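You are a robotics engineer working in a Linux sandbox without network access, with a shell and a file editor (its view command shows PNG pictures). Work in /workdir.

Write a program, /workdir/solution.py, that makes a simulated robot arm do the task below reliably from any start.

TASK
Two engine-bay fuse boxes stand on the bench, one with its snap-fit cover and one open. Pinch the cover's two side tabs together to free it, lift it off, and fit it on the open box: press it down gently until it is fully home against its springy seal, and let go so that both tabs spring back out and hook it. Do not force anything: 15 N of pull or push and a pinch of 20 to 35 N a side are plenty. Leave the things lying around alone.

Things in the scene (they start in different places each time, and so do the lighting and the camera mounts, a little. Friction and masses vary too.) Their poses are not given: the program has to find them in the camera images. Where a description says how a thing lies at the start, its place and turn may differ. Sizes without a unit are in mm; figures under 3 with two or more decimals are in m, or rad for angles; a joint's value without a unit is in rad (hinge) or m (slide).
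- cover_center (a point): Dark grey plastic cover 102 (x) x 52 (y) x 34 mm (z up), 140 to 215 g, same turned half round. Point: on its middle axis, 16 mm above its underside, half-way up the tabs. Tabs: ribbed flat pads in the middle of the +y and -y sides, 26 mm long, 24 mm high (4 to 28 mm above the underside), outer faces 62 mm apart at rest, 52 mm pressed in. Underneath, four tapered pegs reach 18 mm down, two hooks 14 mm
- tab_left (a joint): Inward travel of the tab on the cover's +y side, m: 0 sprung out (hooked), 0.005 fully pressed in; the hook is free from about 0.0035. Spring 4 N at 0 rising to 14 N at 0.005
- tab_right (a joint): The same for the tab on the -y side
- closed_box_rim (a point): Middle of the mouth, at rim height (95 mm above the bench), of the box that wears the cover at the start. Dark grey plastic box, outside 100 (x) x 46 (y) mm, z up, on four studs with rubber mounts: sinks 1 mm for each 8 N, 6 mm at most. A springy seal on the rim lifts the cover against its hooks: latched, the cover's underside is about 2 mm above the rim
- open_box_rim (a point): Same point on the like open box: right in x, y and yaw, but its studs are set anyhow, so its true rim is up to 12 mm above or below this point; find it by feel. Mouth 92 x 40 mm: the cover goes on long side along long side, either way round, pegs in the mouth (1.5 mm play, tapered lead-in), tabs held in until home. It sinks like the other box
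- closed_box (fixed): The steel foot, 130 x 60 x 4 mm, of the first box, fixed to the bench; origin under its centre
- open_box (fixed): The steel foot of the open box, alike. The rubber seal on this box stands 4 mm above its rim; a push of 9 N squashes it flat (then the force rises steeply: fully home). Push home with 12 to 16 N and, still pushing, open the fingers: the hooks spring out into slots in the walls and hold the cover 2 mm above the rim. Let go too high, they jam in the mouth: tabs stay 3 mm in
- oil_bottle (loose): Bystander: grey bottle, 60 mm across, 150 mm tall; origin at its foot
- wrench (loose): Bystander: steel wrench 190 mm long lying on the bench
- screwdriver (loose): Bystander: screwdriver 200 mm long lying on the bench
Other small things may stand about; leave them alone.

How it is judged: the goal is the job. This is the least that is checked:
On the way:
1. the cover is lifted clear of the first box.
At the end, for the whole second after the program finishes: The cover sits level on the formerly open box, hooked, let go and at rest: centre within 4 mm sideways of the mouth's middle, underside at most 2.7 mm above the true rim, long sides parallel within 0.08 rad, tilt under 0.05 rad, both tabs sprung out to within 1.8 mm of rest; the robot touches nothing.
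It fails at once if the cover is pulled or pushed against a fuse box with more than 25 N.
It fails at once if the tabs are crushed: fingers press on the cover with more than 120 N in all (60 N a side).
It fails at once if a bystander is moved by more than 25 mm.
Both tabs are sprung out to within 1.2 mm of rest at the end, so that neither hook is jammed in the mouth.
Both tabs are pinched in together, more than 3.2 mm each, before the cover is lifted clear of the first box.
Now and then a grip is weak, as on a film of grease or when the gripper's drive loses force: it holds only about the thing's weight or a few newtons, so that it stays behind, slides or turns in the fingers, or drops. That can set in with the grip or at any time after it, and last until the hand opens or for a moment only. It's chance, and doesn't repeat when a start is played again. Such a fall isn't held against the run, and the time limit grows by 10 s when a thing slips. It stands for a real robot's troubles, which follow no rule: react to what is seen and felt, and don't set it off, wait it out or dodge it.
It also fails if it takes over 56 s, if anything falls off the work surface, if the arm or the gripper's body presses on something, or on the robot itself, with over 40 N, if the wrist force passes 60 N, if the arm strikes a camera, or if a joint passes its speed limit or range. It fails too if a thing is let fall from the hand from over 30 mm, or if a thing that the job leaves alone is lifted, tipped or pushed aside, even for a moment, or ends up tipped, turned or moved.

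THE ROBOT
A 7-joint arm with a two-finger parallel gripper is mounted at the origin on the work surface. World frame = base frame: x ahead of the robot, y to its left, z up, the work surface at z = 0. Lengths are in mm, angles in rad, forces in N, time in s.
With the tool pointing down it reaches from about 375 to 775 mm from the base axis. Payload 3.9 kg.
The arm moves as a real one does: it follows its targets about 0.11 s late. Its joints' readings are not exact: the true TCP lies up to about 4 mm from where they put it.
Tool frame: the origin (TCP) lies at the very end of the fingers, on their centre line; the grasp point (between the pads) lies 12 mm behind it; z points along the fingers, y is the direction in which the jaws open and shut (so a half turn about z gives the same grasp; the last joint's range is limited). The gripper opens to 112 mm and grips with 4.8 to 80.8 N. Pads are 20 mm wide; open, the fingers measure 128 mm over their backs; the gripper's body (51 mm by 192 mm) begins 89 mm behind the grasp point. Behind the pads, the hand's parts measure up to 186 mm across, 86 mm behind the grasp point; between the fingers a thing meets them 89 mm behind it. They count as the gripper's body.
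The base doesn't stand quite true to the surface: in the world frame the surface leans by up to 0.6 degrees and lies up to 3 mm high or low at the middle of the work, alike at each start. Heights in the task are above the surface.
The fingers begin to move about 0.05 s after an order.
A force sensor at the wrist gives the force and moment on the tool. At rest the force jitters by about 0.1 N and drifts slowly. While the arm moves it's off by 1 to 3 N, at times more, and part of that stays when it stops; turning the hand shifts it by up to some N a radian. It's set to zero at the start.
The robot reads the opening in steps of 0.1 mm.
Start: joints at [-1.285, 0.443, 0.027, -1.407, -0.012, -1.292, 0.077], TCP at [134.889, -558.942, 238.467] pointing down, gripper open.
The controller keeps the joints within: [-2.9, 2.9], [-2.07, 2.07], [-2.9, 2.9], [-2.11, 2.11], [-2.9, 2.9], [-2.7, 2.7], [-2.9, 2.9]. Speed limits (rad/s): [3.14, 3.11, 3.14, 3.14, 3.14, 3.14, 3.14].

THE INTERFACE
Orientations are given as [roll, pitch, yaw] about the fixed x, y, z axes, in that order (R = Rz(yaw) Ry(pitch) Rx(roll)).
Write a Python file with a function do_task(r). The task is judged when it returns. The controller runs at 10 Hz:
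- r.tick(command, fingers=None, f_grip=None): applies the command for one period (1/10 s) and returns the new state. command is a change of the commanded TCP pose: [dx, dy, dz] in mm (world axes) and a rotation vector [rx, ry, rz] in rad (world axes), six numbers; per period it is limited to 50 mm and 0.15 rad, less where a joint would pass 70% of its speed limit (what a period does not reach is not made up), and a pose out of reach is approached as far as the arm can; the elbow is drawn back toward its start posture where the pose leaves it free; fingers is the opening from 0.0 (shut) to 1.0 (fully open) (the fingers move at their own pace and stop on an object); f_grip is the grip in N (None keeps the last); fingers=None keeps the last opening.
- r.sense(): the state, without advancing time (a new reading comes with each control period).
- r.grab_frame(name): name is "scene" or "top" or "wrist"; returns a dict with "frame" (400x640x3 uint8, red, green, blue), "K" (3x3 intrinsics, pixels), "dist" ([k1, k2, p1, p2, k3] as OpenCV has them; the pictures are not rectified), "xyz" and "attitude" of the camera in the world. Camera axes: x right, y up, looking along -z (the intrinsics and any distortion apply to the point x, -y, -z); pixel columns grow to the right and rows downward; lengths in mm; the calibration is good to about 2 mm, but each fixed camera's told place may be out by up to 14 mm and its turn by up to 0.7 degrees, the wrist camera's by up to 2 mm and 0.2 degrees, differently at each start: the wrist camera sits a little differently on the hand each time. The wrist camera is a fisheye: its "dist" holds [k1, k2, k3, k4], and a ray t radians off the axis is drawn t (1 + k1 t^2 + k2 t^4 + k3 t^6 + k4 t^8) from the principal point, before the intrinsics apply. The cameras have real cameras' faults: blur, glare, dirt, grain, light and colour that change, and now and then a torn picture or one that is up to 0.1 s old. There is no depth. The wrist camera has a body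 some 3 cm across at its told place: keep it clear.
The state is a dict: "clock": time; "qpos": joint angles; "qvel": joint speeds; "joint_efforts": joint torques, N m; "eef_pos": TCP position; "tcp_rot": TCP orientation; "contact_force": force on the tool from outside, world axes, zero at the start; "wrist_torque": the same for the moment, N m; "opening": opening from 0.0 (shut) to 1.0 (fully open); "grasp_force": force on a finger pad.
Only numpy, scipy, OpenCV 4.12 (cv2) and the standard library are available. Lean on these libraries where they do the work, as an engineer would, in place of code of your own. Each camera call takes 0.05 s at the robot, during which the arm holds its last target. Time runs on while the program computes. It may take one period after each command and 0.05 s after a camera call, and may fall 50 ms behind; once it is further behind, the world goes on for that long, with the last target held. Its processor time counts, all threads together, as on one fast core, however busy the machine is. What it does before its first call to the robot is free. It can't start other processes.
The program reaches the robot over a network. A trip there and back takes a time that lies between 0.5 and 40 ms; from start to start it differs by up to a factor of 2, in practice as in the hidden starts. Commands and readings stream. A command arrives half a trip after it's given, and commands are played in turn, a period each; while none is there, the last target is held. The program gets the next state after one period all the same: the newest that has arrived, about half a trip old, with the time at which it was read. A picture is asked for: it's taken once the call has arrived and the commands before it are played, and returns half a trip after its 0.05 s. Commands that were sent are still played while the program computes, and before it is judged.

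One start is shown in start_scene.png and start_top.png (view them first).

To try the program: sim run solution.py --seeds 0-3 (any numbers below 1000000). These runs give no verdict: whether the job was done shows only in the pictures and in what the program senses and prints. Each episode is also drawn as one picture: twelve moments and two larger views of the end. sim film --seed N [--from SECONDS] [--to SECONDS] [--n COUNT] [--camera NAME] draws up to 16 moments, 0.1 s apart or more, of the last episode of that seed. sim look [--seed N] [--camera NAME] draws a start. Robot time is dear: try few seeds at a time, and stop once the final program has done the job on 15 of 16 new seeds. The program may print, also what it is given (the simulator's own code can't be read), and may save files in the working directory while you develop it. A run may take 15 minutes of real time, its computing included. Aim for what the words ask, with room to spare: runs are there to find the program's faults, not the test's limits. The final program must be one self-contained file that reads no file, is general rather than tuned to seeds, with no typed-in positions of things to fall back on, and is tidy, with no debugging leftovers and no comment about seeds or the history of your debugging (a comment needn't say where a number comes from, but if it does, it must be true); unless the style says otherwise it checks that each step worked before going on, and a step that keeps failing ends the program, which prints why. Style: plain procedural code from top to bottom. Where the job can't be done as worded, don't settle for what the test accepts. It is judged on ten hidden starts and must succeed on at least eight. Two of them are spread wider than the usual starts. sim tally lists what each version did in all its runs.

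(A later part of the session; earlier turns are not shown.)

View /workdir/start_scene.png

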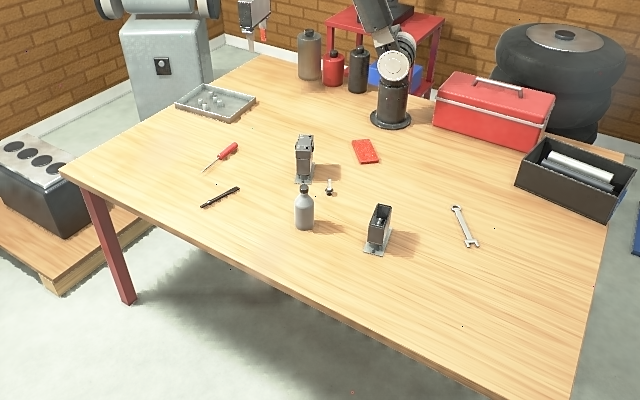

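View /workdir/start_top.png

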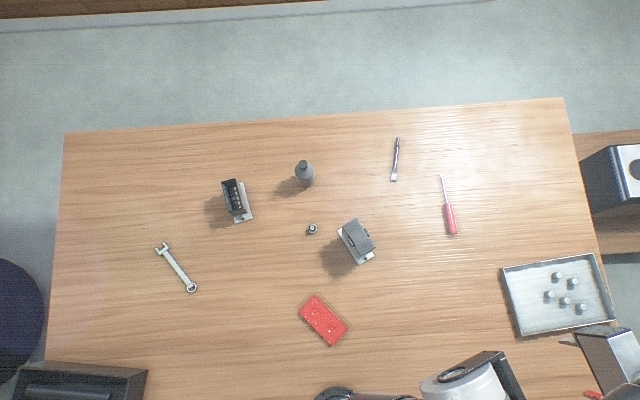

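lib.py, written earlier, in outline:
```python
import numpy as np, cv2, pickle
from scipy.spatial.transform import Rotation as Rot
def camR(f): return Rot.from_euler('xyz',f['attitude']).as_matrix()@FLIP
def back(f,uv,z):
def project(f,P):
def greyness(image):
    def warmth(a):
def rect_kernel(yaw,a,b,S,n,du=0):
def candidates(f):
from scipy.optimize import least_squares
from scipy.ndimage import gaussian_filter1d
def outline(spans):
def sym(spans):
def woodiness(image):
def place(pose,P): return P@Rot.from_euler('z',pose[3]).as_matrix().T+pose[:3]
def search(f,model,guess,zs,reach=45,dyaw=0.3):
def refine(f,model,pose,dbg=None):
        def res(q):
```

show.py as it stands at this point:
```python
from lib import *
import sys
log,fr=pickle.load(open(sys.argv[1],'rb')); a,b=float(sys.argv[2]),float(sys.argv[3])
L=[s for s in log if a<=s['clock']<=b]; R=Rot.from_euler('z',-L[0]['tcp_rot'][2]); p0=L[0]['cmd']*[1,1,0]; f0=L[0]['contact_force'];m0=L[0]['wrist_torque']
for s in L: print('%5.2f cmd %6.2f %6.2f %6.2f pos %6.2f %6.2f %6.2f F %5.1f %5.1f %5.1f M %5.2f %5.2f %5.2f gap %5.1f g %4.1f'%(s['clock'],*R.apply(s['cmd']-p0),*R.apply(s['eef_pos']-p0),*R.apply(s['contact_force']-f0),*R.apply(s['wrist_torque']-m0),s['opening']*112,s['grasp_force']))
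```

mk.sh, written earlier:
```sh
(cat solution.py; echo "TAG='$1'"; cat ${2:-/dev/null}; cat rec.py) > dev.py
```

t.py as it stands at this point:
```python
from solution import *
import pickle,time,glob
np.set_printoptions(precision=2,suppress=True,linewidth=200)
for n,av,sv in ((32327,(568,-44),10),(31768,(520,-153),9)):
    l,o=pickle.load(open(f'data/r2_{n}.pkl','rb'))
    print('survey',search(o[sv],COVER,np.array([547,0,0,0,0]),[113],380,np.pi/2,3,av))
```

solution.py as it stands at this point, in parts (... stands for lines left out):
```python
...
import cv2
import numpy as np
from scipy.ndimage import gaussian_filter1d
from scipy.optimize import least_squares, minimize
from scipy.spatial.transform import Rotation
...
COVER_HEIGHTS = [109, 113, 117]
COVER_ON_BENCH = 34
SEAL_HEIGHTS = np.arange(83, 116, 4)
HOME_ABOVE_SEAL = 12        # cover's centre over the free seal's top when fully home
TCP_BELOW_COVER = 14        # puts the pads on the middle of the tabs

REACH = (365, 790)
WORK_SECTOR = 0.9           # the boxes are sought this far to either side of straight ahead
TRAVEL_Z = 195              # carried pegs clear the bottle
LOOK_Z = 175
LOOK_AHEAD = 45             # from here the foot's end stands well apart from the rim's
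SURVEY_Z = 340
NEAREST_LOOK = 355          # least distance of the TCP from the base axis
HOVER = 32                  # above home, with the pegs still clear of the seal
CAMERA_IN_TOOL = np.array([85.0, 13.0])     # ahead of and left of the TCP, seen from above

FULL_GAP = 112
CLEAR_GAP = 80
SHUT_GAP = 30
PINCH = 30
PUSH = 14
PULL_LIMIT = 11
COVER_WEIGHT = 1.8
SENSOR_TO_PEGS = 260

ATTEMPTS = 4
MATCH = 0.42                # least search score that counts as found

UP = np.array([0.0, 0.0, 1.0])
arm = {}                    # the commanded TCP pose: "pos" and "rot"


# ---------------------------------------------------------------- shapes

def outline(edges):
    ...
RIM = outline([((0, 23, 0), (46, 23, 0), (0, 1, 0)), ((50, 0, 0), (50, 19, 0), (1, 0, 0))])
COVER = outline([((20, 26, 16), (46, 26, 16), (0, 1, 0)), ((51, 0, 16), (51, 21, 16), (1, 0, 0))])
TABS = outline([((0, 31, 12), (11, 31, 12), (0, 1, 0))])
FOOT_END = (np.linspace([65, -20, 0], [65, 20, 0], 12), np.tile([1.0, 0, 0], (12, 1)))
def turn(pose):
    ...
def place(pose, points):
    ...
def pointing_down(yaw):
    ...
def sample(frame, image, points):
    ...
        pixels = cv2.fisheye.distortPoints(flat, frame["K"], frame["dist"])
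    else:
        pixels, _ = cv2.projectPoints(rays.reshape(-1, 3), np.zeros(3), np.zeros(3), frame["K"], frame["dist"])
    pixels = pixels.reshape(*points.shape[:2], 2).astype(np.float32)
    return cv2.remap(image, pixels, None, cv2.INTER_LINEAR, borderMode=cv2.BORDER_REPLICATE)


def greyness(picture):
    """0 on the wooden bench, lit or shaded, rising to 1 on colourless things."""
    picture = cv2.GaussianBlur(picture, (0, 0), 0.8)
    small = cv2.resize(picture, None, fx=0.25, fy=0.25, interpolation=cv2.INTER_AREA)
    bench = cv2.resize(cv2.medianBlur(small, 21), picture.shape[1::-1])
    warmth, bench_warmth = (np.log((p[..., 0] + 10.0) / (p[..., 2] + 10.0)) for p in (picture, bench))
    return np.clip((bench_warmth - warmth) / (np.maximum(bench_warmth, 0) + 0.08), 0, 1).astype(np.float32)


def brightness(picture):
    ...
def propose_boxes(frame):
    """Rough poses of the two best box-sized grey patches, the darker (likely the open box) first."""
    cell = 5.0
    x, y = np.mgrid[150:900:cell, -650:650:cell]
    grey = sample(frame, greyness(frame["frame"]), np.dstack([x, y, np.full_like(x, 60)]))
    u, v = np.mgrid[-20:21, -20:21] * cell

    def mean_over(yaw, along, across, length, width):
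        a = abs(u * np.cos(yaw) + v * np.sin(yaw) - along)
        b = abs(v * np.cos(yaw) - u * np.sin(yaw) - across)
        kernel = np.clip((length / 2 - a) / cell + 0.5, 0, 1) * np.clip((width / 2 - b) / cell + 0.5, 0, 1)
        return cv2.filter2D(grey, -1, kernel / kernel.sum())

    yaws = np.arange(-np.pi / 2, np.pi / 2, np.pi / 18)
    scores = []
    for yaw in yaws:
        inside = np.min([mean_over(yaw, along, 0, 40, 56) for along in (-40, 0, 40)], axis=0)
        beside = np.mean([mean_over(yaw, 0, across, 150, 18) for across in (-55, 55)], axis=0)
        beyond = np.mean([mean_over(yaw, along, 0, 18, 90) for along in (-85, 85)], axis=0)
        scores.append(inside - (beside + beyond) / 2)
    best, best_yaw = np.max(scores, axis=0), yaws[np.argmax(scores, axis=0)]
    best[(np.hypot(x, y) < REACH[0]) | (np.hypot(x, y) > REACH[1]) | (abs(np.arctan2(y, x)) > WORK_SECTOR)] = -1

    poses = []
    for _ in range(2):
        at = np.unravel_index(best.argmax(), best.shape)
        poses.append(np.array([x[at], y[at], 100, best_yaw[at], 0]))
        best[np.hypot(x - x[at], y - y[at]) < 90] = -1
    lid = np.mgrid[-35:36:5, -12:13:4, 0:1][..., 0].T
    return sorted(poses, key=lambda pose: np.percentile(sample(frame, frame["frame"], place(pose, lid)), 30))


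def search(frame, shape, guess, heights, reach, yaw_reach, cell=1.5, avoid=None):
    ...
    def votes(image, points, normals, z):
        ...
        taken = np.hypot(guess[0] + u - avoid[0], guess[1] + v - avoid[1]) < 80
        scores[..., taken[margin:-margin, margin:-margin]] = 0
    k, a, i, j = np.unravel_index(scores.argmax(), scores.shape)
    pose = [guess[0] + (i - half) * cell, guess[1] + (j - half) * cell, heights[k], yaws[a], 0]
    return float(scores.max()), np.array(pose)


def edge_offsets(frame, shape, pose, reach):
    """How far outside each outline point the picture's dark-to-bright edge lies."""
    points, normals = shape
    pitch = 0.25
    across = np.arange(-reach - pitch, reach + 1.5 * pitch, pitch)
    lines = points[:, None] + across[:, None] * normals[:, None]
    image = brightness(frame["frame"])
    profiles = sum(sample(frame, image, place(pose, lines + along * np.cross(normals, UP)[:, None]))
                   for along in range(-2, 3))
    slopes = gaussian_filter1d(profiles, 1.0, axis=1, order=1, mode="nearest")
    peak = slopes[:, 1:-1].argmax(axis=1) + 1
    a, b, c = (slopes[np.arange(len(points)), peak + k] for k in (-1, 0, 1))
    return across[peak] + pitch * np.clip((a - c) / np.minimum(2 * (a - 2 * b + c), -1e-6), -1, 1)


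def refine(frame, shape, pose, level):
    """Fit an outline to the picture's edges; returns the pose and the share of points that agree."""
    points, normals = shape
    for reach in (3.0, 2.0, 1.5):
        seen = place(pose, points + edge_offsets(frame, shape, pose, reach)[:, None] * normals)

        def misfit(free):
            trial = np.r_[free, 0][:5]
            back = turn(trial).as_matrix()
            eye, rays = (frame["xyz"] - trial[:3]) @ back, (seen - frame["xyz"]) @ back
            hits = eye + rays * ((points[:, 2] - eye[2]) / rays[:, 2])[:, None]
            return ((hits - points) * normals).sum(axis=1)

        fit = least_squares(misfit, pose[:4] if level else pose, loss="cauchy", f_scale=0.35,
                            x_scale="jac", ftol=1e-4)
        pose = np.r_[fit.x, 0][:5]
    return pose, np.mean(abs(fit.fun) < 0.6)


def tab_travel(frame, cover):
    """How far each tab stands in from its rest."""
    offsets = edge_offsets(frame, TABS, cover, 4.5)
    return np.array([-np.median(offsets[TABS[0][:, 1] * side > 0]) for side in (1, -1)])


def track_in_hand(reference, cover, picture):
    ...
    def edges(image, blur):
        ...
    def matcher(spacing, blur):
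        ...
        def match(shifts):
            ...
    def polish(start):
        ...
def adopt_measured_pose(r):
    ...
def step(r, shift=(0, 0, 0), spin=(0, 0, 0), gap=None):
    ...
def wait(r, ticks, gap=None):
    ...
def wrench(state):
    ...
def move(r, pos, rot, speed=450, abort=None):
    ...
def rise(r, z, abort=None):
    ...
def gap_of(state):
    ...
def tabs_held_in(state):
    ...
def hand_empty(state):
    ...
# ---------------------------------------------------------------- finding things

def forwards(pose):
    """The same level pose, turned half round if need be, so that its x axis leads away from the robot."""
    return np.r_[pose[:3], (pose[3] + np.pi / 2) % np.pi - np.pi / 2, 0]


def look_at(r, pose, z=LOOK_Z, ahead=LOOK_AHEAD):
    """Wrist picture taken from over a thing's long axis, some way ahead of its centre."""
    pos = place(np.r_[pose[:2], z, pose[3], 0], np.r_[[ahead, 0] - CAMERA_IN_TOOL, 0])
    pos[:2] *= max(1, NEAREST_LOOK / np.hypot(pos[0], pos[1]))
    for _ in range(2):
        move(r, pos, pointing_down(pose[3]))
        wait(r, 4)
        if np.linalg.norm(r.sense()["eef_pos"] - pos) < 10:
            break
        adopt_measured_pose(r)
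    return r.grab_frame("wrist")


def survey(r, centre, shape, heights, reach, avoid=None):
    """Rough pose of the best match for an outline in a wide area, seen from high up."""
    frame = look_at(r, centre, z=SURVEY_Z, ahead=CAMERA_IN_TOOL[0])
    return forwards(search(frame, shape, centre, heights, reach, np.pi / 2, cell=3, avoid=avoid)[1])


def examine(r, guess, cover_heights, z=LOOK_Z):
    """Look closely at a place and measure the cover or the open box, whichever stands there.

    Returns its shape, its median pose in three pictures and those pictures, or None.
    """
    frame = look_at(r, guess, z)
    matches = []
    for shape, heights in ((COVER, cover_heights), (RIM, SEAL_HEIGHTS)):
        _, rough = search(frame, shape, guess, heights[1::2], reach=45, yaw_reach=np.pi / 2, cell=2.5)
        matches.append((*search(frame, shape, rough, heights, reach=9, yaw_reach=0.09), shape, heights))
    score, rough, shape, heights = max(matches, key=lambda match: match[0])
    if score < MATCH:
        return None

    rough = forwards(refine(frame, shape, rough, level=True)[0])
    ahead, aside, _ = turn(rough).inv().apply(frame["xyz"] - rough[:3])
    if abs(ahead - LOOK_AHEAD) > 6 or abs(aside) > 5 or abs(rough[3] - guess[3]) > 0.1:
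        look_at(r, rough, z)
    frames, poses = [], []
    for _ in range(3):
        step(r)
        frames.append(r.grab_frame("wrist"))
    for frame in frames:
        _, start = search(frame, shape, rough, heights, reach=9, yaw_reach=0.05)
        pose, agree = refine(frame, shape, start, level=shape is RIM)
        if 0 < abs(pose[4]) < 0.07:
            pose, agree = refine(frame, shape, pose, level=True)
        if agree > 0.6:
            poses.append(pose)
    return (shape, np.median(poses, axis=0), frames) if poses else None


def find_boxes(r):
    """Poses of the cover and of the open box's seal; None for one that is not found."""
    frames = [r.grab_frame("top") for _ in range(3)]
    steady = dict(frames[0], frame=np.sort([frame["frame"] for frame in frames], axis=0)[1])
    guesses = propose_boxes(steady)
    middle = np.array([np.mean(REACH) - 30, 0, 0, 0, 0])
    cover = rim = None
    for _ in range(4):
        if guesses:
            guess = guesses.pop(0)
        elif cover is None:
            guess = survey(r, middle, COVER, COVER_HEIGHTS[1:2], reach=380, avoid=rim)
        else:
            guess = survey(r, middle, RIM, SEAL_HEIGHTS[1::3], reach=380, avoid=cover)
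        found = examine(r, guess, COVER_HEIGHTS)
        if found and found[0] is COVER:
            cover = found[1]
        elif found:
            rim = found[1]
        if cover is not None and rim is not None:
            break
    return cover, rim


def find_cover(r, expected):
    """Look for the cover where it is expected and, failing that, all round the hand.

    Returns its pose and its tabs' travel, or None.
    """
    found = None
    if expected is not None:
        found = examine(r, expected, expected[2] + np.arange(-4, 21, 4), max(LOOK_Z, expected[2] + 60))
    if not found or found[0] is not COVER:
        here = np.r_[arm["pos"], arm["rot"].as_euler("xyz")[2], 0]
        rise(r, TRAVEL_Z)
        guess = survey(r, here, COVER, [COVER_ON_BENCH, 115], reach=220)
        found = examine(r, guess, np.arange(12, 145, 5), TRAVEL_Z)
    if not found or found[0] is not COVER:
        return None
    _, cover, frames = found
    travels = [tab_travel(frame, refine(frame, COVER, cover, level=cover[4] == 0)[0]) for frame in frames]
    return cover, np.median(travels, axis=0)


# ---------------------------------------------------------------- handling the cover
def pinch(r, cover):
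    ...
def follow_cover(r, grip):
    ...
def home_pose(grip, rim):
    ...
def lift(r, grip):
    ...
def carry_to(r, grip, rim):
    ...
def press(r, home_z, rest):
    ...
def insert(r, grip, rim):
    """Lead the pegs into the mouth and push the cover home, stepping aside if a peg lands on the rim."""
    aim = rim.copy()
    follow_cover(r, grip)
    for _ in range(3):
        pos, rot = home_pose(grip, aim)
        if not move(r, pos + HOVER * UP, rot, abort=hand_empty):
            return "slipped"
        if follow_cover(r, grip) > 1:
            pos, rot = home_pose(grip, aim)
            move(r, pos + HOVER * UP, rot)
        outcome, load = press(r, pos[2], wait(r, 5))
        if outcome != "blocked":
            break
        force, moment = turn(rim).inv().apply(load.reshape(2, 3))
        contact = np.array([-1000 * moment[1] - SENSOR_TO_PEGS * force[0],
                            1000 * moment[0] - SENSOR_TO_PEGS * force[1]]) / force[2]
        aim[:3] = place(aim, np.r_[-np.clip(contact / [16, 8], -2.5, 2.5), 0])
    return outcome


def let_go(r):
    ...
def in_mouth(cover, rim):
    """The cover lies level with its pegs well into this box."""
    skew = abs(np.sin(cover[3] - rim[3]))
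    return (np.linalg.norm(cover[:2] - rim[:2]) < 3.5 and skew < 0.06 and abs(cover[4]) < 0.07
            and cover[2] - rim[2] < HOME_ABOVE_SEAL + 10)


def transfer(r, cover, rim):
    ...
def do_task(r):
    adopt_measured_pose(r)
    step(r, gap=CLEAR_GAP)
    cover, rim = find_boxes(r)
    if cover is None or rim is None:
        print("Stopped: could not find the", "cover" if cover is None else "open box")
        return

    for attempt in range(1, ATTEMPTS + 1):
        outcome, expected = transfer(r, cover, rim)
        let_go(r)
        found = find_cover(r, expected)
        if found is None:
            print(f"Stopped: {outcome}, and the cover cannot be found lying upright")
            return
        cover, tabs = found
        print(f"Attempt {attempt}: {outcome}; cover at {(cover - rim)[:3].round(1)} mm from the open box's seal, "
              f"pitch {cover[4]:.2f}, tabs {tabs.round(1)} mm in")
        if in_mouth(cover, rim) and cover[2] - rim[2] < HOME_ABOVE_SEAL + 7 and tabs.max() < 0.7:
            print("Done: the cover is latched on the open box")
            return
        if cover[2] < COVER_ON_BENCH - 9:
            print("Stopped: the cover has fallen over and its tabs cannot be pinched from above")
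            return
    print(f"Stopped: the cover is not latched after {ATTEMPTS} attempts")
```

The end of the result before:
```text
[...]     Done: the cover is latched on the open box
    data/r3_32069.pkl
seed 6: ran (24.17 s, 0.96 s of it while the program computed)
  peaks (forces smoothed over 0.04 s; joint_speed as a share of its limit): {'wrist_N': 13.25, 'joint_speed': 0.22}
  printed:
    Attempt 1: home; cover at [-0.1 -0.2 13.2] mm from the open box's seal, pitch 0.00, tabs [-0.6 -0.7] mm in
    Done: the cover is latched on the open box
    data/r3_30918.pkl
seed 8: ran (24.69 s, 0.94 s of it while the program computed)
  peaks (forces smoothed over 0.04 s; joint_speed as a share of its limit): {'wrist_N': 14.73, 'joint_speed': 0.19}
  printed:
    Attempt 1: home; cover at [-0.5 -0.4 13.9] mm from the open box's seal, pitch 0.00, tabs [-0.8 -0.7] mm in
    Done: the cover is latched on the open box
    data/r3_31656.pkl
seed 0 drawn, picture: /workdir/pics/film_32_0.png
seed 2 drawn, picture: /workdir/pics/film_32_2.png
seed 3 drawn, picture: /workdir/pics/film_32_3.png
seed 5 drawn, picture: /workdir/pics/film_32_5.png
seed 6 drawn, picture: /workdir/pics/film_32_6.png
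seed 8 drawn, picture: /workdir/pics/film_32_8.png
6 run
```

```bash
cd /workdir; cat > t.py <<'E'
from lib import *
ims=[]
for n in (32327,34541,31768):
    l,o=pickle.load(open(f'data/r3_{n}.pkl','rb'))
    ims.append(draw(o[-1],[],[],5,(70,260,255,385)))
cv2.imwrite('m.png',np.hstack(ims))
E
python3 t.py
```

View /workdir/m.png

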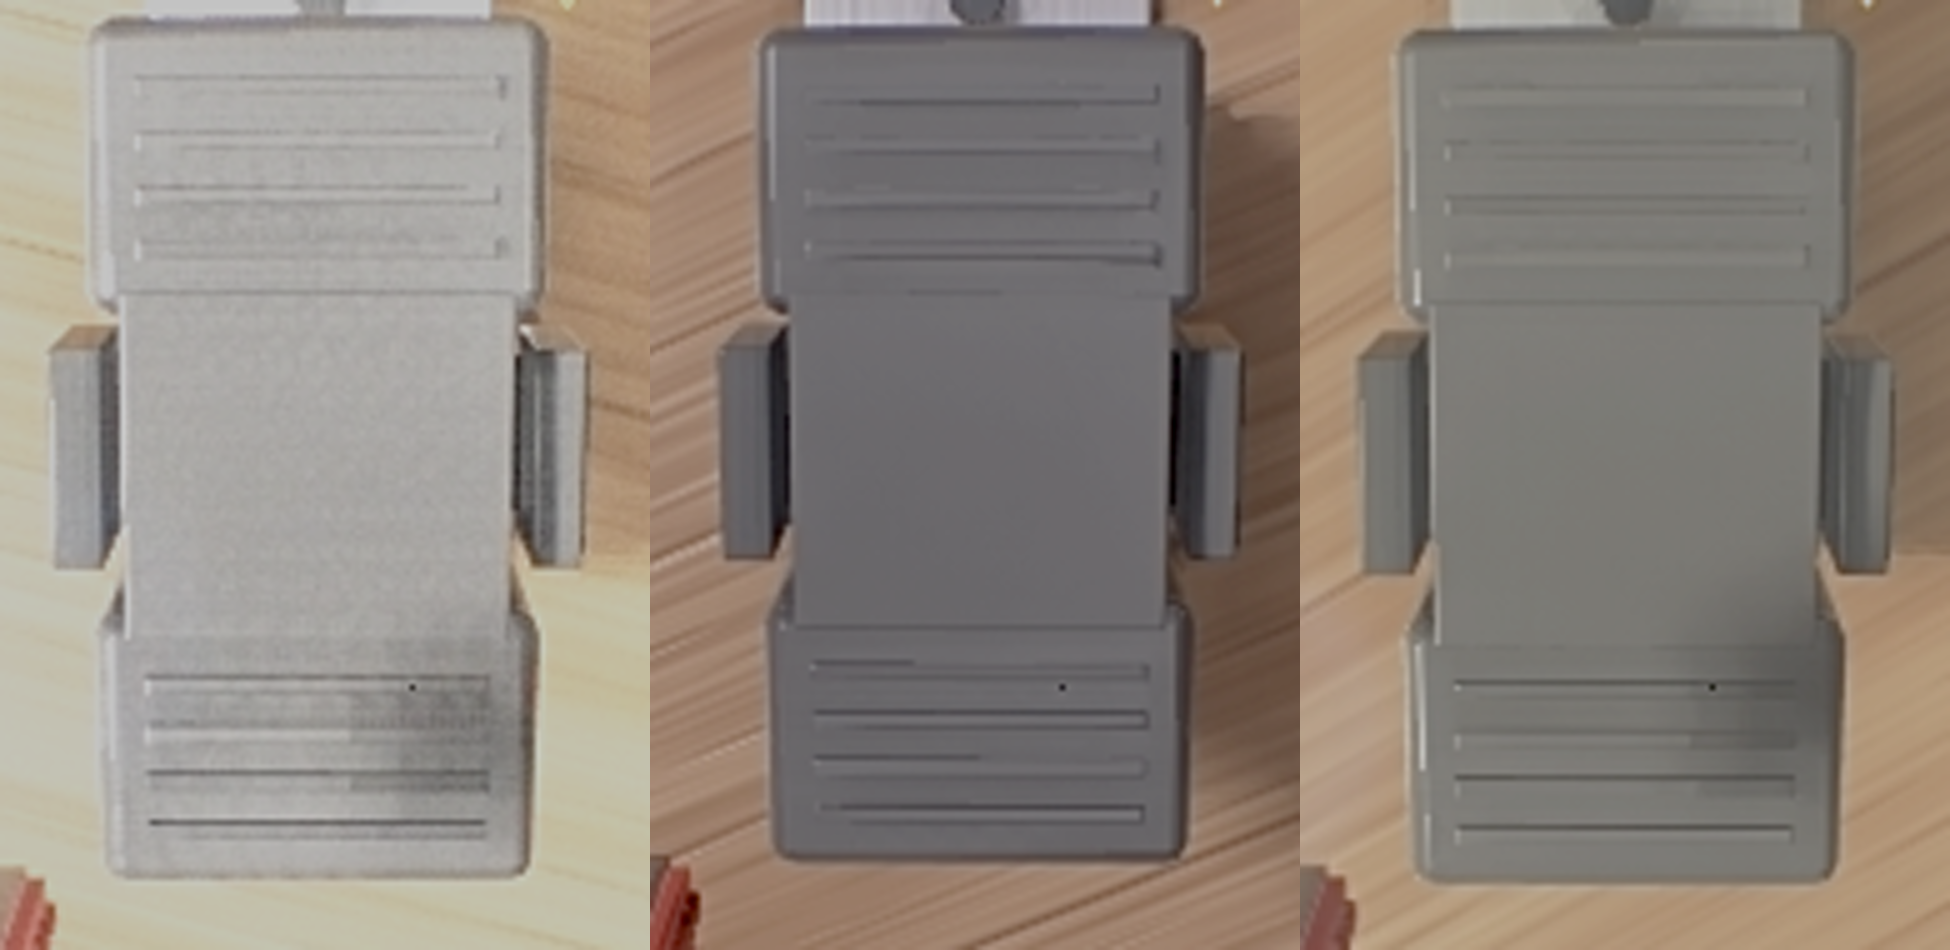

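```bash
cd /workdir; python3 - <<'E'
s=open('solution.py').read()
s=s.replace('''def edge_offsets(frame, shape, pose, reach):
    """How far outside each outline point the picture's dark-to-bright edge lies."""''','''def edge_offsets(frame, image, shape, pose, reach):
    """How far outside each outline point the image rises most steeply."""''')
s=s.replace('''    image = brightness(frame["frame"])
    profiles''','''    profiles''')
s=s.replace('''    for reach in (3.0, 2.0, 1.5):
        seen = place(pose, points + edge_offsets(frame, shape''','''    image = brightness(frame["frame"])
    for reach in (3.0, 2.0, 1.5):
        seen = place(pose, points + edge_offsets(frame, image, shape''')
s=s.replace('''    """How far each tab stands in from its rest."""
    offsets = edge_offsets(frame, TABS, cover, 4.5)''','''    """How far each tab stands in from its rest, going by where grey gives way to wood."""
    offsets = edge_offsets(frame, warmth(cv2.GaussianBlur(frame["frame"], (0, 0), 0.8)), TABS, cover, 4.5)''')
s=s.replace('''def greyness(picture):''','''def warmth(picture):
    red, _, blue = cv2.split(picture.astype(np.float32) + 10)
    return np.log(red / blue)


def greyness(picture):''')
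s=s.replace('''    bench = cv2.resize(cv2.medianBlur(small, 21), picture.shape[1::-1])
    warmth, bench_warmth = (np.log((p[..., 0] + 10.0) / (p[..., 2] + 10.0)) for p in (picture, bench))
    return np.clip((bench_warmth - warmth) / (np.maximum(bench_warmth, 0) + 0.08), 0, 1).astype(np.float32)''','''    bench = warmth(cv2.resize(cv2.medianBlur(small, 21), picture.shape[1::-1]))
    return np.clip((bench - warmth(picture)) / (np.maximum(bench, 0) + 0.08), 0, 1)''')
s=s.replace('''    frame = look_at(r, centre, z=SURVEY_Z, ahead=CAMERA_IN_TOOL[0])
''','''    frame = look_at(r, centre, SURVEY_Z)
    frame = dict(frame, frame=frame["frame"][:ROWS_ABOVE_HAND])
''')
s=s.replace("def look_at(r, pose, z=LOOK_Z, ahead=LOOK_AHEAD):","def look_at(r, pose, z):").replace("[ahead, 0] - CAMERA","[LOOK_AHEAD, 0] - CAMERA")
s=s.replace("SURVEY_Z = 340\n","SURVEY_Z = 400\nROWS_ABOVE_HAND = 295       # the wrist picture shows the gripper below this row\n").replace("np.mean(REACH) - 30","np.mean(REACH)")
s=s.replace(" and cover[2] - rim[2] < HOME_ABOVE_SEAL + 7 and"," and")
open('solution.py','w').write(s)
E
cat > t.py <<'E'
from solution import *
import pickle,time,glob
np.set_printoptions(precision=2,suppress=True,linewidth=200)
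def g(f):
    s=f['state'];y=s['tcp_rot'][2];return np.r_[place(np.r_[s['eef_pos'],y,0],np.array([45,13,0]))[:2],100,y,0]
for fn in sorted(glob.glob('data/r*.pkl')):
    l,o=pickle.load(open(fn,'rb'));f=o[-1]
    sc,p=search(f,COVER,g(f),np.arange(95,130,4),20,.1)
    if sc<.5: continue
    p,q=refine(f,COVER,p,False); pp=p[4]
    if abs(pp)<.07:p,q=refine(f,COVER,p,True)
    print(fn,round(sc,2),round(pp,3),round(q,2),tab_travel(f,p))
for n,av,sv in ((32327,(568,-44),10),(31768,(520,-153),9)):
    l,o=pickle.load(open(f'data/r2_{n}.pkl','rb')); f=o[sv]
    print('survey',search(dict(f,frame=f['frame'][:295]),COVER,np.array([547,0,0,0,0]),[113],380,np.pi/2,3,av))
E
python3 t.py
```

```text
data/r1_29570.pkl 0.68 -0.096 0.86 [3.93 2.35]
data/r1_31293.pkl 0.69 0.036 1.0 [0.45 0.25]
data/r1_32327.pkl 0.51 -0.111 0.86 [ 3.62 -1.29]
data/r1_32378.pkl 0.73 0.028 0.94 [0.01 0.26]
data/r1_33110.pkl 0.72 0.01 1.0 [0.36 0.46]
data/r1_34077.pkl 0.71 0.02 1.0 [0.09 0.16]
data/r2_29570.pkl 0.66 -0.039 0.89 [ 0.05 -0.02]
data/r2_32113.pkl 0.69 0.023 1.0 [0.16 0.16]
data/r3_30918.pkl 0.65 0.028 1.0 [0.1  0.23]
data/r3_31656.pkl 0.64 0.037 1.0 [ 0.03 -0.04]
data/r3_31768.pkl 0.62 0.049 1.0 [-0.62  0.18]
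data/r3_32069.pkl 0.67 0.04 1.0 [0.14 0.21]
data/r3_32327.pkl 0.54 0.044 1.0 [-0.48  0.03]
data/r3_34541.pkl 0.64 0.049 1.0 [ 0.31 -0.08]
survey (0.33058488368988037, array([685.  ,  51.  , 113.  ,  -0.66,   0.  ]))
survey (0.40369653701782227, array([532.  , 255.  , 113.  ,  -1.41,   0.  ]))
```

```bash
cd /workdir; python3 - <<'E'
s=open('solution.py').read()
s=s.replace("tabs.max() < 0.7","tabs.max() < 1.2")
s=s.replace("if 0 < abs(pose[4]) < 0.07:","if 0 < abs(pose[4]) < LEAST_PITCH:")
s=s.replace("and abs(cover[4]) < 0.07\n","and abs(cover[4]) < LEAST_PITCH\n")
s=s.replace("ATTEMPTS = 4\n","ATTEMPTS = 4\nLEAST_PITCH = 0.085         # a smaller pitch cannot be told from level in one picture\n")
s=s.replace("the two best box-sized grey patches, the darker (likely the open box) first.","the three best box-sized grey patches; of the best two, the darker is first.")
s=s.replace("for _ in range(2):\n        at","for _ in range(3):\n        at")
s=s.replace('''    return sorted(poses, key=lambda pose: np.percentile(sample(frame, frame["frame"], place(pose, lid)), 30))''','''    poses[:2] = sorted(poses[:2], key=lambda p: np.percentile(sample(frame, frame["frame"], place(p, lid)), 30))
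    return poses''')
s=s.replace("    for _ in range(4):\n        if guesses","    for _ in range(5):\n        if guesses")
open('solution.py','w').write(s)
E
cat > inj.py <<'E'

_plain=do_task
class _Inj:
    def __init__(s,r,mode): s.r=r; s.mode=mode; s.n=None; s.done=False; s.k=0; s.p0=None
    def sense(s): return s.r.sense()
    def grab_frame(s,n): return s.r.grab_frame(n)
    def tick(s,c,fingers=None,f_grip=None):
        st=s.r.sense()
        if fingers is not None and fingers<.3 and s.n is None: s.n=0; s.p0=st['eef_pos']; s.f0=st['contact_force']
        if s.n is not None and not s.done:
            s.n+=1; far=np.linalg.norm((st['eef_pos']-s.p0)[:2]); m=s.mode
            if fingers is not None and fingers>.6: s.done=True
            on={'weak_lift':s.n>6,'weak_carry':far>60,'weak_push':far>100 and st['eef_pos'][2]<125,'drop':far>90,'drop_up':st['eef_pos'][2]>s.p0[2]+45,'drop_late':far>100 and st['eef_pos'][2]<165}[m]
            if (on or s.k) and not s.done:
                s.k+=1
                if s.k==1: print('  inject',m,round(st['clock'],1))
                if m.startswith('weak'): f_grip=4.8
                elif s.k<=3: fingers=66/112
                else: fingers=30/112; s.done=True
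        return s.r.tick(c,fingers,f_grip)
def do_task(r):
    modes=open('modes.txt').read().split()
    import os
    for i,m in enumerate(modes):
        try: os.close(os.open('data/lock_%s_%d'%(TAG,i),os.O_CREAT|os.O_EXCL)); break
        except FileExistsError: pass
    _plain(_Inj(r,m))
E
echo weak_lift weak_carry weak_push drop drop_up drop_late > modes.txt; sh mk.sh 4 inj.py; sim run dev.py --seeds 14-19
```

```text
seed 14: ran (36.6 s, 1.14 s of it while the program computed)
  peaks (forces smoothed over 0.04 s; joint_speed as a share of its limit): {'wrist_N': 12.22, 'joint_speed': 0.21}
  printed:
      inject weak_carry 15.2
    Attempt 1: slipped; cover at [-0.1  0.  24. ] mm from the open box's seal, pitch 0.00, tabs [2.6 2.8] mm in
    Attempt 2: home; cover at [-0.1  0.2 15.2] mm from the open box's seal, pitch 0.00, tabs [-0.  0.] mm in
    Done: the cover is latched on the open box
    data/r4_34503.pkl
seed 15: ran (31.14 s, 1.13 s of it while the program computed)
  peaks (forces smoothed over 0.04 s; joint_speed as a share of its limit): {'wrist_N': 12.87, 'joint_speed': 0.29}
  printed:
      inject weak_lift 11.5
    Attempt 1: the cover did not come up with the hand; cover at [ 11.9 478.5   7.2] mm from the open box's seal, pitch 0.00, tabs [2.5 2.8] mm in
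    Attempt 2: home; cover at [ 0.1  0.1 15. ] mm from the open box's seal, pitch 0.00, tabs [-0.3  0.2] mm in
    Done: the cover is latched on the open box
    data/r4_35090.pkl
seed 16: ran (37.53 s, 1.18 s of it while the program computed)
  peaks (forces smoothed over 0.04 s; joint_speed as a share of its limit): {'wrist_N': 12.03, 'joint_speed': 0.21}
  printed:
      inject weak_push 18.4
    Attempt 1: slipped; cover at [ 0.8  0.2 25.5] mm from the open box's seal, pitch 0.00, tabs [2.8 2.6] mm in
    Attempt 2: home; cover at [-0.7  0.3 16.6] mm from the open box's seal, pitch 0.00, tabs [-0.  -0.1] mm in
    Done: the cover is latched on the open box
    data/r4_29808.pkl
seed 17: ran (21.8 s, 1.2 s of it while the program computed)
  peaks (forces smoothed over 0.04 s; joint_speed as a share of its limit): {'wrist_N': 4.09, 'joint_speed': 0.27}
  printed:
      inject drop 14.5
    Stopped: the cover fell on the way, and the cover cannot be found lying upright
    data/r4_31650.pkl
seed 18: ran (37.72 s, 1.58 s of it while the program computed)
  peaks (forces smoothed over 0.04 s; joint_speed as a share of its limit): {'wrist_N': 12.2, 'joint_speed': 0.27}
  printed:
      inject drop_up 14.8
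    Attempt 1: the cover fell on the way; cover at [ 207.9 -438.5   33.6] mm from the open box's seal, pitch 0.00, tabs [0.4 0.3] mm in
    Attempt 2: home; cover at [ 0.1 -0.2 13.6] mm from the open box's seal, pitch 0.00, tabs [0.5 0.2] mm in
    Done: the cover is latched on the open box
    data/r4_35005.pkl
seed 19: ran (30.42 s, 1.28 s of it while the program computed)
  peaks (forces smoothed over 0.04 s; joint_speed as a share of its limit): {'wrist_N': 11.62, 'joint_speed': 0.21}
  printed:
      inject drop_late 18.2
    Attempt 1: home; cover at [-0.1 -0.  14.8] mm from the open box's seal, pitch 0.00, tabs [ 0.2 -0.2] mm in
    Done: the cover is latched on the open box
    data/r4_34252.pkl
seed 14 drawn, picture: /workdir/pics/film_38_14.png
seed 15 drawn, picture: /workdir/pics/film_38_15.png
seed 16 drawn, picture: /workdir/pics/film_38_16.png
seed 17 drawn, picture: /workdir/pics/film_38_17.png
seed 18 drawn, picture: /workdir/pics/film_38_18.png
seed 19 drawn, picture: /workdir/pics/film_38_19.png
6 run
```

```bash
cd /workdir; python3 - <<'E'
from lib import *
l,o=pickle.load(open('data/r4_31650.pkl','rb'))
l2,o2=pickle.load(open('data/r4_34252.pkl','rb'))
cv2.imwrite('m.png',np.vstack([np.hstack([f['frame'][...,::-1] for f in o[-2:]]),np.hstack([f['frame'][...,::-1] for f in (o2[-1],o2[-5])])]))
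E
python3 show.py data/r4_34252.pkl 17.8 25 | awk 'NR%2==0'; sim film --seed 17 --from 14.3 --to 15.8 --n 12 --camera wrist
```

View /workdir/m.png

```text
17.99 cmd  -0.05  -0.02 171.75 pos   2.56  -0.46 187.56 F   1.7   0.3   1.5 M  0.07 -0.12 -0.00 gap  51.4 g 30.0
18.19 cmd  -0.15  -0.07 147.65 pos   0.56  -0.58 162.11 F   1.3   0.0  -0.4 M  0.07 -0.08 -0.01 gap  51.4 g 30.0
18.39 cmd  -0.20  -0.09 135.94 pos  -0.32  -0.63 141.01 F   1.2   0.3   0.8 M  0.07 -0.05  0.00 gap  62.7 g  0.0
18.66 cmd  -0.69   0.06 139.12 pos  -1.43  -0.48 136.41 F   0.9   0.2   1.4 M  0.07 -0.07 -0.01 gap  64.5 g  0.0
18.86 cmd  -0.69   0.06 139.12 pos  -0.96  -0.62 138.83 F   1.1   0.4  -0.3 M  0.07 -0.12 -0.02 gap  50.7 g 30.0
19.06 cmd  -0.69   0.06 139.12 pos  -0.82  -0.44 139.45 F   1.2   0.2  -0.2 M  0.09 -0.10 -0.00 gap  50.7 g 30.0
19.26 cmd  -0.69   0.06 137.62 pos  -0.76  -0.31 139.55 F   1.4   0.5  -0.1 M  0.08 -0.11  0.00 gap  50.7 g 30.0
19.46 cmd  -0.69   0.06 134.67 pos  -1.64  -0.91 137.41 F   0.7   0.2  -0.0 M  0.04 -0.07  0.00 gap  50.7 g 30.0
19.66 cmd  -0.69   0.06 131.73 pos   0.17   0.10 135.02 F   1.0   0.4  -0.3 M  0.07 -0.10 -0.02 gap  50.7 g 30.0
19.86 cmd  -0.69   0.06 128.97 pos   0.28   0.26 131.96 F   1.2   0.1   0.1 M  0.07 -0.10 -0.01 gap  50.7 g 30.0
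20.06 cmd  -0.69   0.06 126.10 pos  -0.26  -0.14 128.68 F   1.0   0.2  -0.1 M  0.07 -0.11 -0.00 gap  50.7 g 30.0
20.26 cmd  -0.69   0.06 123.67 pos  -0.30  -0.16 126.03 F   0.8   0.4   3.7 M  0.06 -0.05 -0.00 gap  50.7 g 30.0
20.46 cmd  -0.69   0.06 123.03 pos  -0.27  -0.17 124.48 F   0.8   0.6   6.1 M  0.07 -0.02  0.00 gap  50.9 g 30.0
20.66 cmd  -0.69   0.06 123.27 pos  -0.44  -0.23 123.97 F   1.5   1.1   6.8 M  0.21 -0.26 -0.01 gap  50.9 g 30.0
20.86 cmd  -0.65   0.05 123.82 pos  -0.68  -0.32 123.87 F   3.1   1.6   7.0 M  0.38 -0.60 -0.01 gap  50.9 g 30.0
21.06 cmd  -0.49   0.43 131.47 pos  -0.70  -0.23 124.23 F   3.9   1.2   6.2 M  0.28 -0.71 -0.00 gap  50.9 g 30.0
21.26 cmd  -0.34   0.81 139.12 pos  -2.82  -0.81 130.20 F   1.7   0.6  -0.8 M  0.05 -0.34 -0.01 gap  50.7 g 30.0
21.86 cmd  -0.77   0.69 146.82 pos  -0.75   0.20 141.59 F   1.5  -0.2  -1.1 M  0.07 -0.11 -0.01 gap  50.7 g 30.0
22.06 cmd  -1.21   0.57 154.52 pos  -0.85   0.27 151.87 F   0.9   0.2   0.4 M  0.07 -0.12 -0.01 gap  50.7 g 30.0
22.26 cmd  -1.21   0.57 154.52 pos  -1.08   0.39 155.61 F   1.2   0.5  -0.4 M  0.06 -0.13 -0.01 gap  50.7 g 30.0
22.46 cmd  -1.21   0.57 154.52 pos  -1.12   0.33 155.86 F   1.3   0.3  -0.3 M  0.08 -0.13 -0.01 gap  50.7 g 30.0
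22.66 cmd  -1.21   0.57 153.02 pos  -1.09   0.25 156.07 F   1.0   0.3  -0.4 M  0.05 -0.12 -0.02 gap  50.7 g 30.0
22.86 cmd  -1.21   0.57 150.02 pos  -0.91   0.31 156.13 F   1.2   0.3   0.0 M  0.04 -0.08  0.00 gap  50.7 g 30.0
23.06 cmd  -1.21   0.57 147.26 pos   0.28   1.00 152.60 F   1.3   0.2  -0.0 M  0.06 -0.11 -0.01 gap  50.7 g 30.0
23.26 cmd  -1.21   0.57 144.43 pos  -0.81   0.44 147.44 F   1.1   0.0   0.1 M  0.06 -0.10 -0.00 gap  50.7 g 30.0
23.46 cmd  -1.21   0.57 141.64 pos  -1.09   0.27 144.04 F   1.5   0.1   0.1 M  0.07 -0.10 -0.01 gap  50.7 g 30.0
23.66 cmd  -1.21   0.57 138.76 pos  -1.15   0.25 141.13 F   1.2   0.4  -0.3 M  0.08 -0.11  0.00 gap  50.7 g 30.0
23.86 cmd  -1.21   0.57 135.96 pos  -1.17   0.22 138.15 F   1.1   0.1  -0.2 M  0.07 -0.11  0.01 gap  50.7 g 30.0
24.06 cmd  -1.21   0.57 133.05 pos  -1.17   0.24 135.32 F   1.2   0.3  -0.2 M  0.08 -0.11 -0.00 gap  50.7 g 30.0
24.26 cmd  -1.21   0.57 130.11 pos  -1.16   0.24 132.43 F   1.0   0.3  -0.1 M  0.07 -0.11  0.00 gap  50.7 g 30.0
24.46 cmd  -1.21   0.57 128.16 pos  -1.23   0.18 129.84 F   1.2   0.3  -0.3 M  0.07 -0.11 -0.00 gap  50.7 g 30.0
24.66 cmd  -1.21   0.57 126.20 pos  -1.17   0.27 128.02 F   1.1   0.3   0.7 M  0.07 -0.09  0.01 gap  50.7 g 30.0
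24.86 cmd  -1.21   0.57 124.48 pos  -1.13   0.26 126.37 F   0.4   0.2   3.2 M  0.04  0.03 -0.01 gap  50.7 g 30.0
picture: /workdir/pics/part_1_17.png
```

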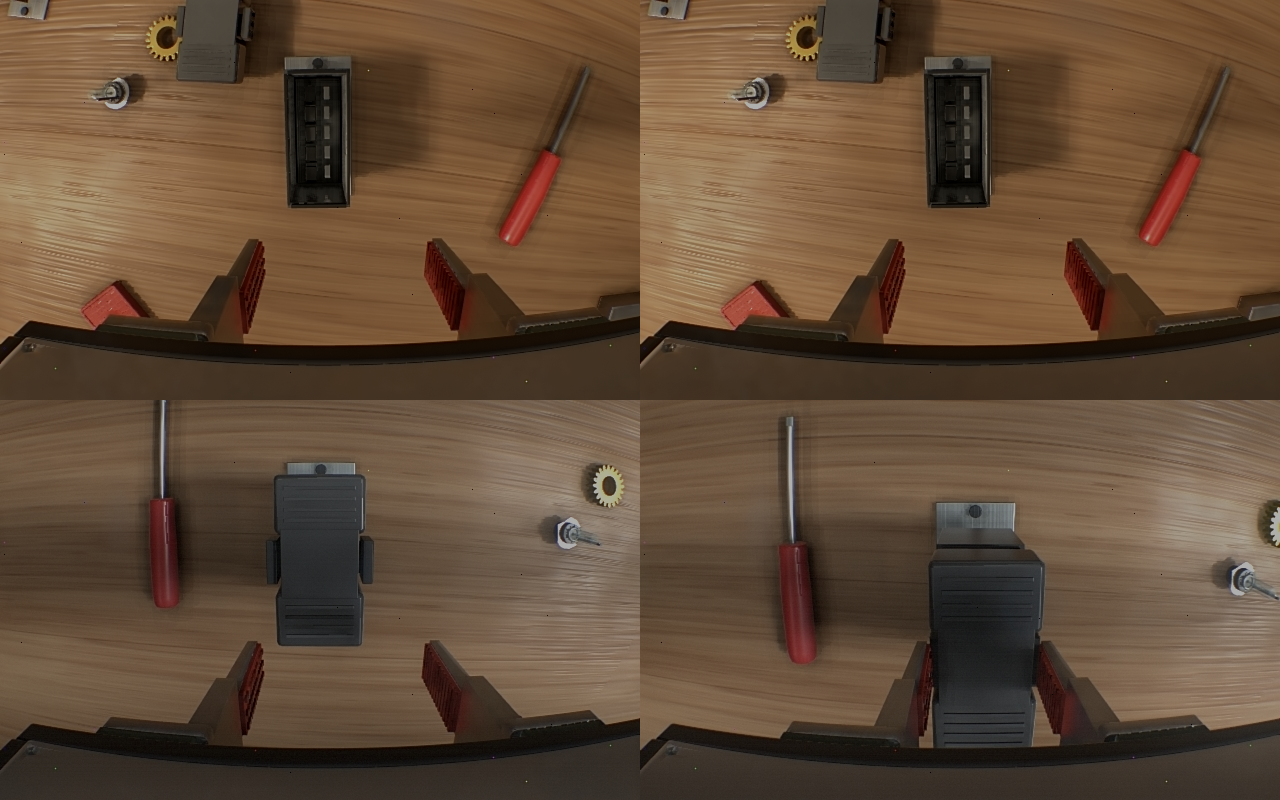

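```bash
cd /workdir; python3 - <<'E'
s=open('solution.py').read()
a=s.index('def survey(');b=s.index('def examine(')
s=s[:a]+'''def overview(r, centre):
    """Wrist picture of a wide area, without the part that shows the gripper."""
    frame = look_at(r, centre, SURVEY_Z)
    return dict(frame, frame=frame["frame"][:ROWS_ABOVE_HAND])


'''+s[b:]
s=s.replace('''        elif cover is None:
            guess = survey(r, middle, COVER, COVER_HEIGHTS[1:2], reach=380, avoid=rim)
        else:
            guess = survey(r, middle, RIM, SEAL_HEIGHTS[1::3], reach=380, avoid=cover)
''','''        else:
            shape, heights, known = (RIM, SEAL_HEIGHTS, cover) if rim is None else (COVER, COVER_HEIGHTS, rim)
            _, guess = search(overview(r, middle), shape, middle, heights[1::3], 380, np.pi / 2, cell=3, avoid=known)
''')
a=s.index('    found = None\n    if expected');b=s.index('    _, cover, frames = found')
s=s[:a]+'''    found = None
    if expected is not None:
        found = examine(r, expected, expected[2] + np.arange(-4, 21, 4), max(LOOK_Z, expected[2] + 60))
    if not found or found[0] is not COVER:
        here = forwards(np.r_[arm["pos"], arm["rot"].as_euler("xyz")[2], 0])
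        rise(r, TRAVEL_Z)
        frame = overview(r, here)
        on_bench, on_box = (search(frame, COVER, here, heights, 220, np.pi / 2, cell=3)
                            for heights in ([COVER_ON_BENCH], [110, 130]))
        for _, guess in (on_bench, on_box) if on_bench[0] > MATCH else (on_box, on_bench):
            found = examine(r, forwards(guess), guess[2] + np.arange(-25, 26, 5), TRAVEL_Z)
            if found and found[0] is COVER:
                break
        else:
            return None
'''+s[b:]
open('solution.py','w').write(s)
E
cat > t.py <<'E'
from solution import *
import pickle,time,glob
np.set_printoptions(precision=2,suppress=True,linewidth=200)
for n in (31650,35005):
    l,o=pickle.load(open(f'data/r4_{n}.pkl','rb'))
    for f in o:
        if 500<f['xyz'][2]<700:
            here=np.r_[f['state']['eef_pos'],f['state']['tcp_rot'][2],0]
            for h in ([34],[110,130]): print(n,search(dict(f,frame=f['frame'][:295]),COVER,here,h,220,np.pi/2,3))
E
python3 t.py; sed -i "s/'drop':far>90,/'drop':far>90,'drop2':far>30,'drop3':far>150,/" inj.py; echo drop drop2 drop3 drop3 > modes.txt; sh mk.sh 5 inj.py; sim run dev.py --seeds 17,20,21,22
```

```text
31650 (0.6066854596138, array([ 529.24, -157.54,   34.  ,    0.11,    0.  ]))
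31650 (0.5909650325775146, array([ 541.24, -157.54,  110.  ,    0.11,    0.  ]))
35005 (0.3695993423461914, array([709.27,  40.77,  34.  ,  -1.72,   0.  ]))
35005 (0.5794005990028381, array([ 685.27, -199.23,  130.  ,   -0.48,    0.  ]))
seed 17: ran (23.24 s, 1.38 s of it while the program computed)
  peaks (forces smoothed over 0.04 s; joint_speed as a share of its limit): {'wrist_N': 4.1, 'joint_speed': 0.27}
  printed:
      inject drop 14.4
    Stopped: the cover fell on the way, and the cover cannot be found lying upright
    data/r5_31650.pkl
seed 20: ran (44.43 s, 1.93 s of it while the program computed)
  peaks (forces smoothed over 0.04 s; joint_speed as a share of its limit): {'wrist_N': 6.78, 'joint_speed': 0.21}
  printed:
      inject drop2 15.7
    Attempt 1: the cover fell on the way; cover at [  -3.3 -281.4  -42.5] mm from the open box's seal, pitch 0.00, tabs [4.3 0.5] mm in
    Attempt 2: the tabs could not be pinched; cover at [  -3.9 -278.4  -45.3] mm from the open box's seal, pitch 0.00, tabs [4.3 0.3] mm in
    Attempt 3: the tabs could not be pinched; cover at [  -2.8 -274.6  -37.5] mm from the open box's seal, pitch -0.13, tabs [0.3 0.5] mm in
    Attempt 4: the tabs could not be pinched; cover at [  -2.4 -273.8  -36.9] mm from the open box's seal, pitch -0.12, tabs [0.1 0.4] mm in
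    Stopped: the cover is not latched after 4 attempts
    data/r5_31605.pkl
seed 21: ran (23.86 s, 1.31 s of it while the program computed)
  peaks (forces smoothed over 0.04 s; joint_speed as a share of its limit): {'wrist_N': 3.52, 'joint_speed': 0.28}
  printed:
      inject drop3 15.0
    Stopped: the cover fell on the way, and the cover cannot be found lying upright
    data/r5_34274.pkl
seed 22: ran (25.47 s, 1.52 s of it while the program computed)
  peaks (forces smoothed over 0.04 s; joint_speed as a share of its limit): {'wrist_N': 3.22, 'joint_speed': 0.22}
  printed:
      inject drop3 16.0
    Stopped: the cover fell on the way, and the cover cannot be found lying upright
    data/r5_30664.pkl
seed 17 drawn, picture: /workdir/pics/film_42_17.png
seed 20 drawn, picture: /workdir/pics/film_42_20.png
seed 21 drawn, picture: /workdir/pics/film_42_21.png
seed 22 drawn, picture: /workdir/pics/film_42_22.png
4 run
```

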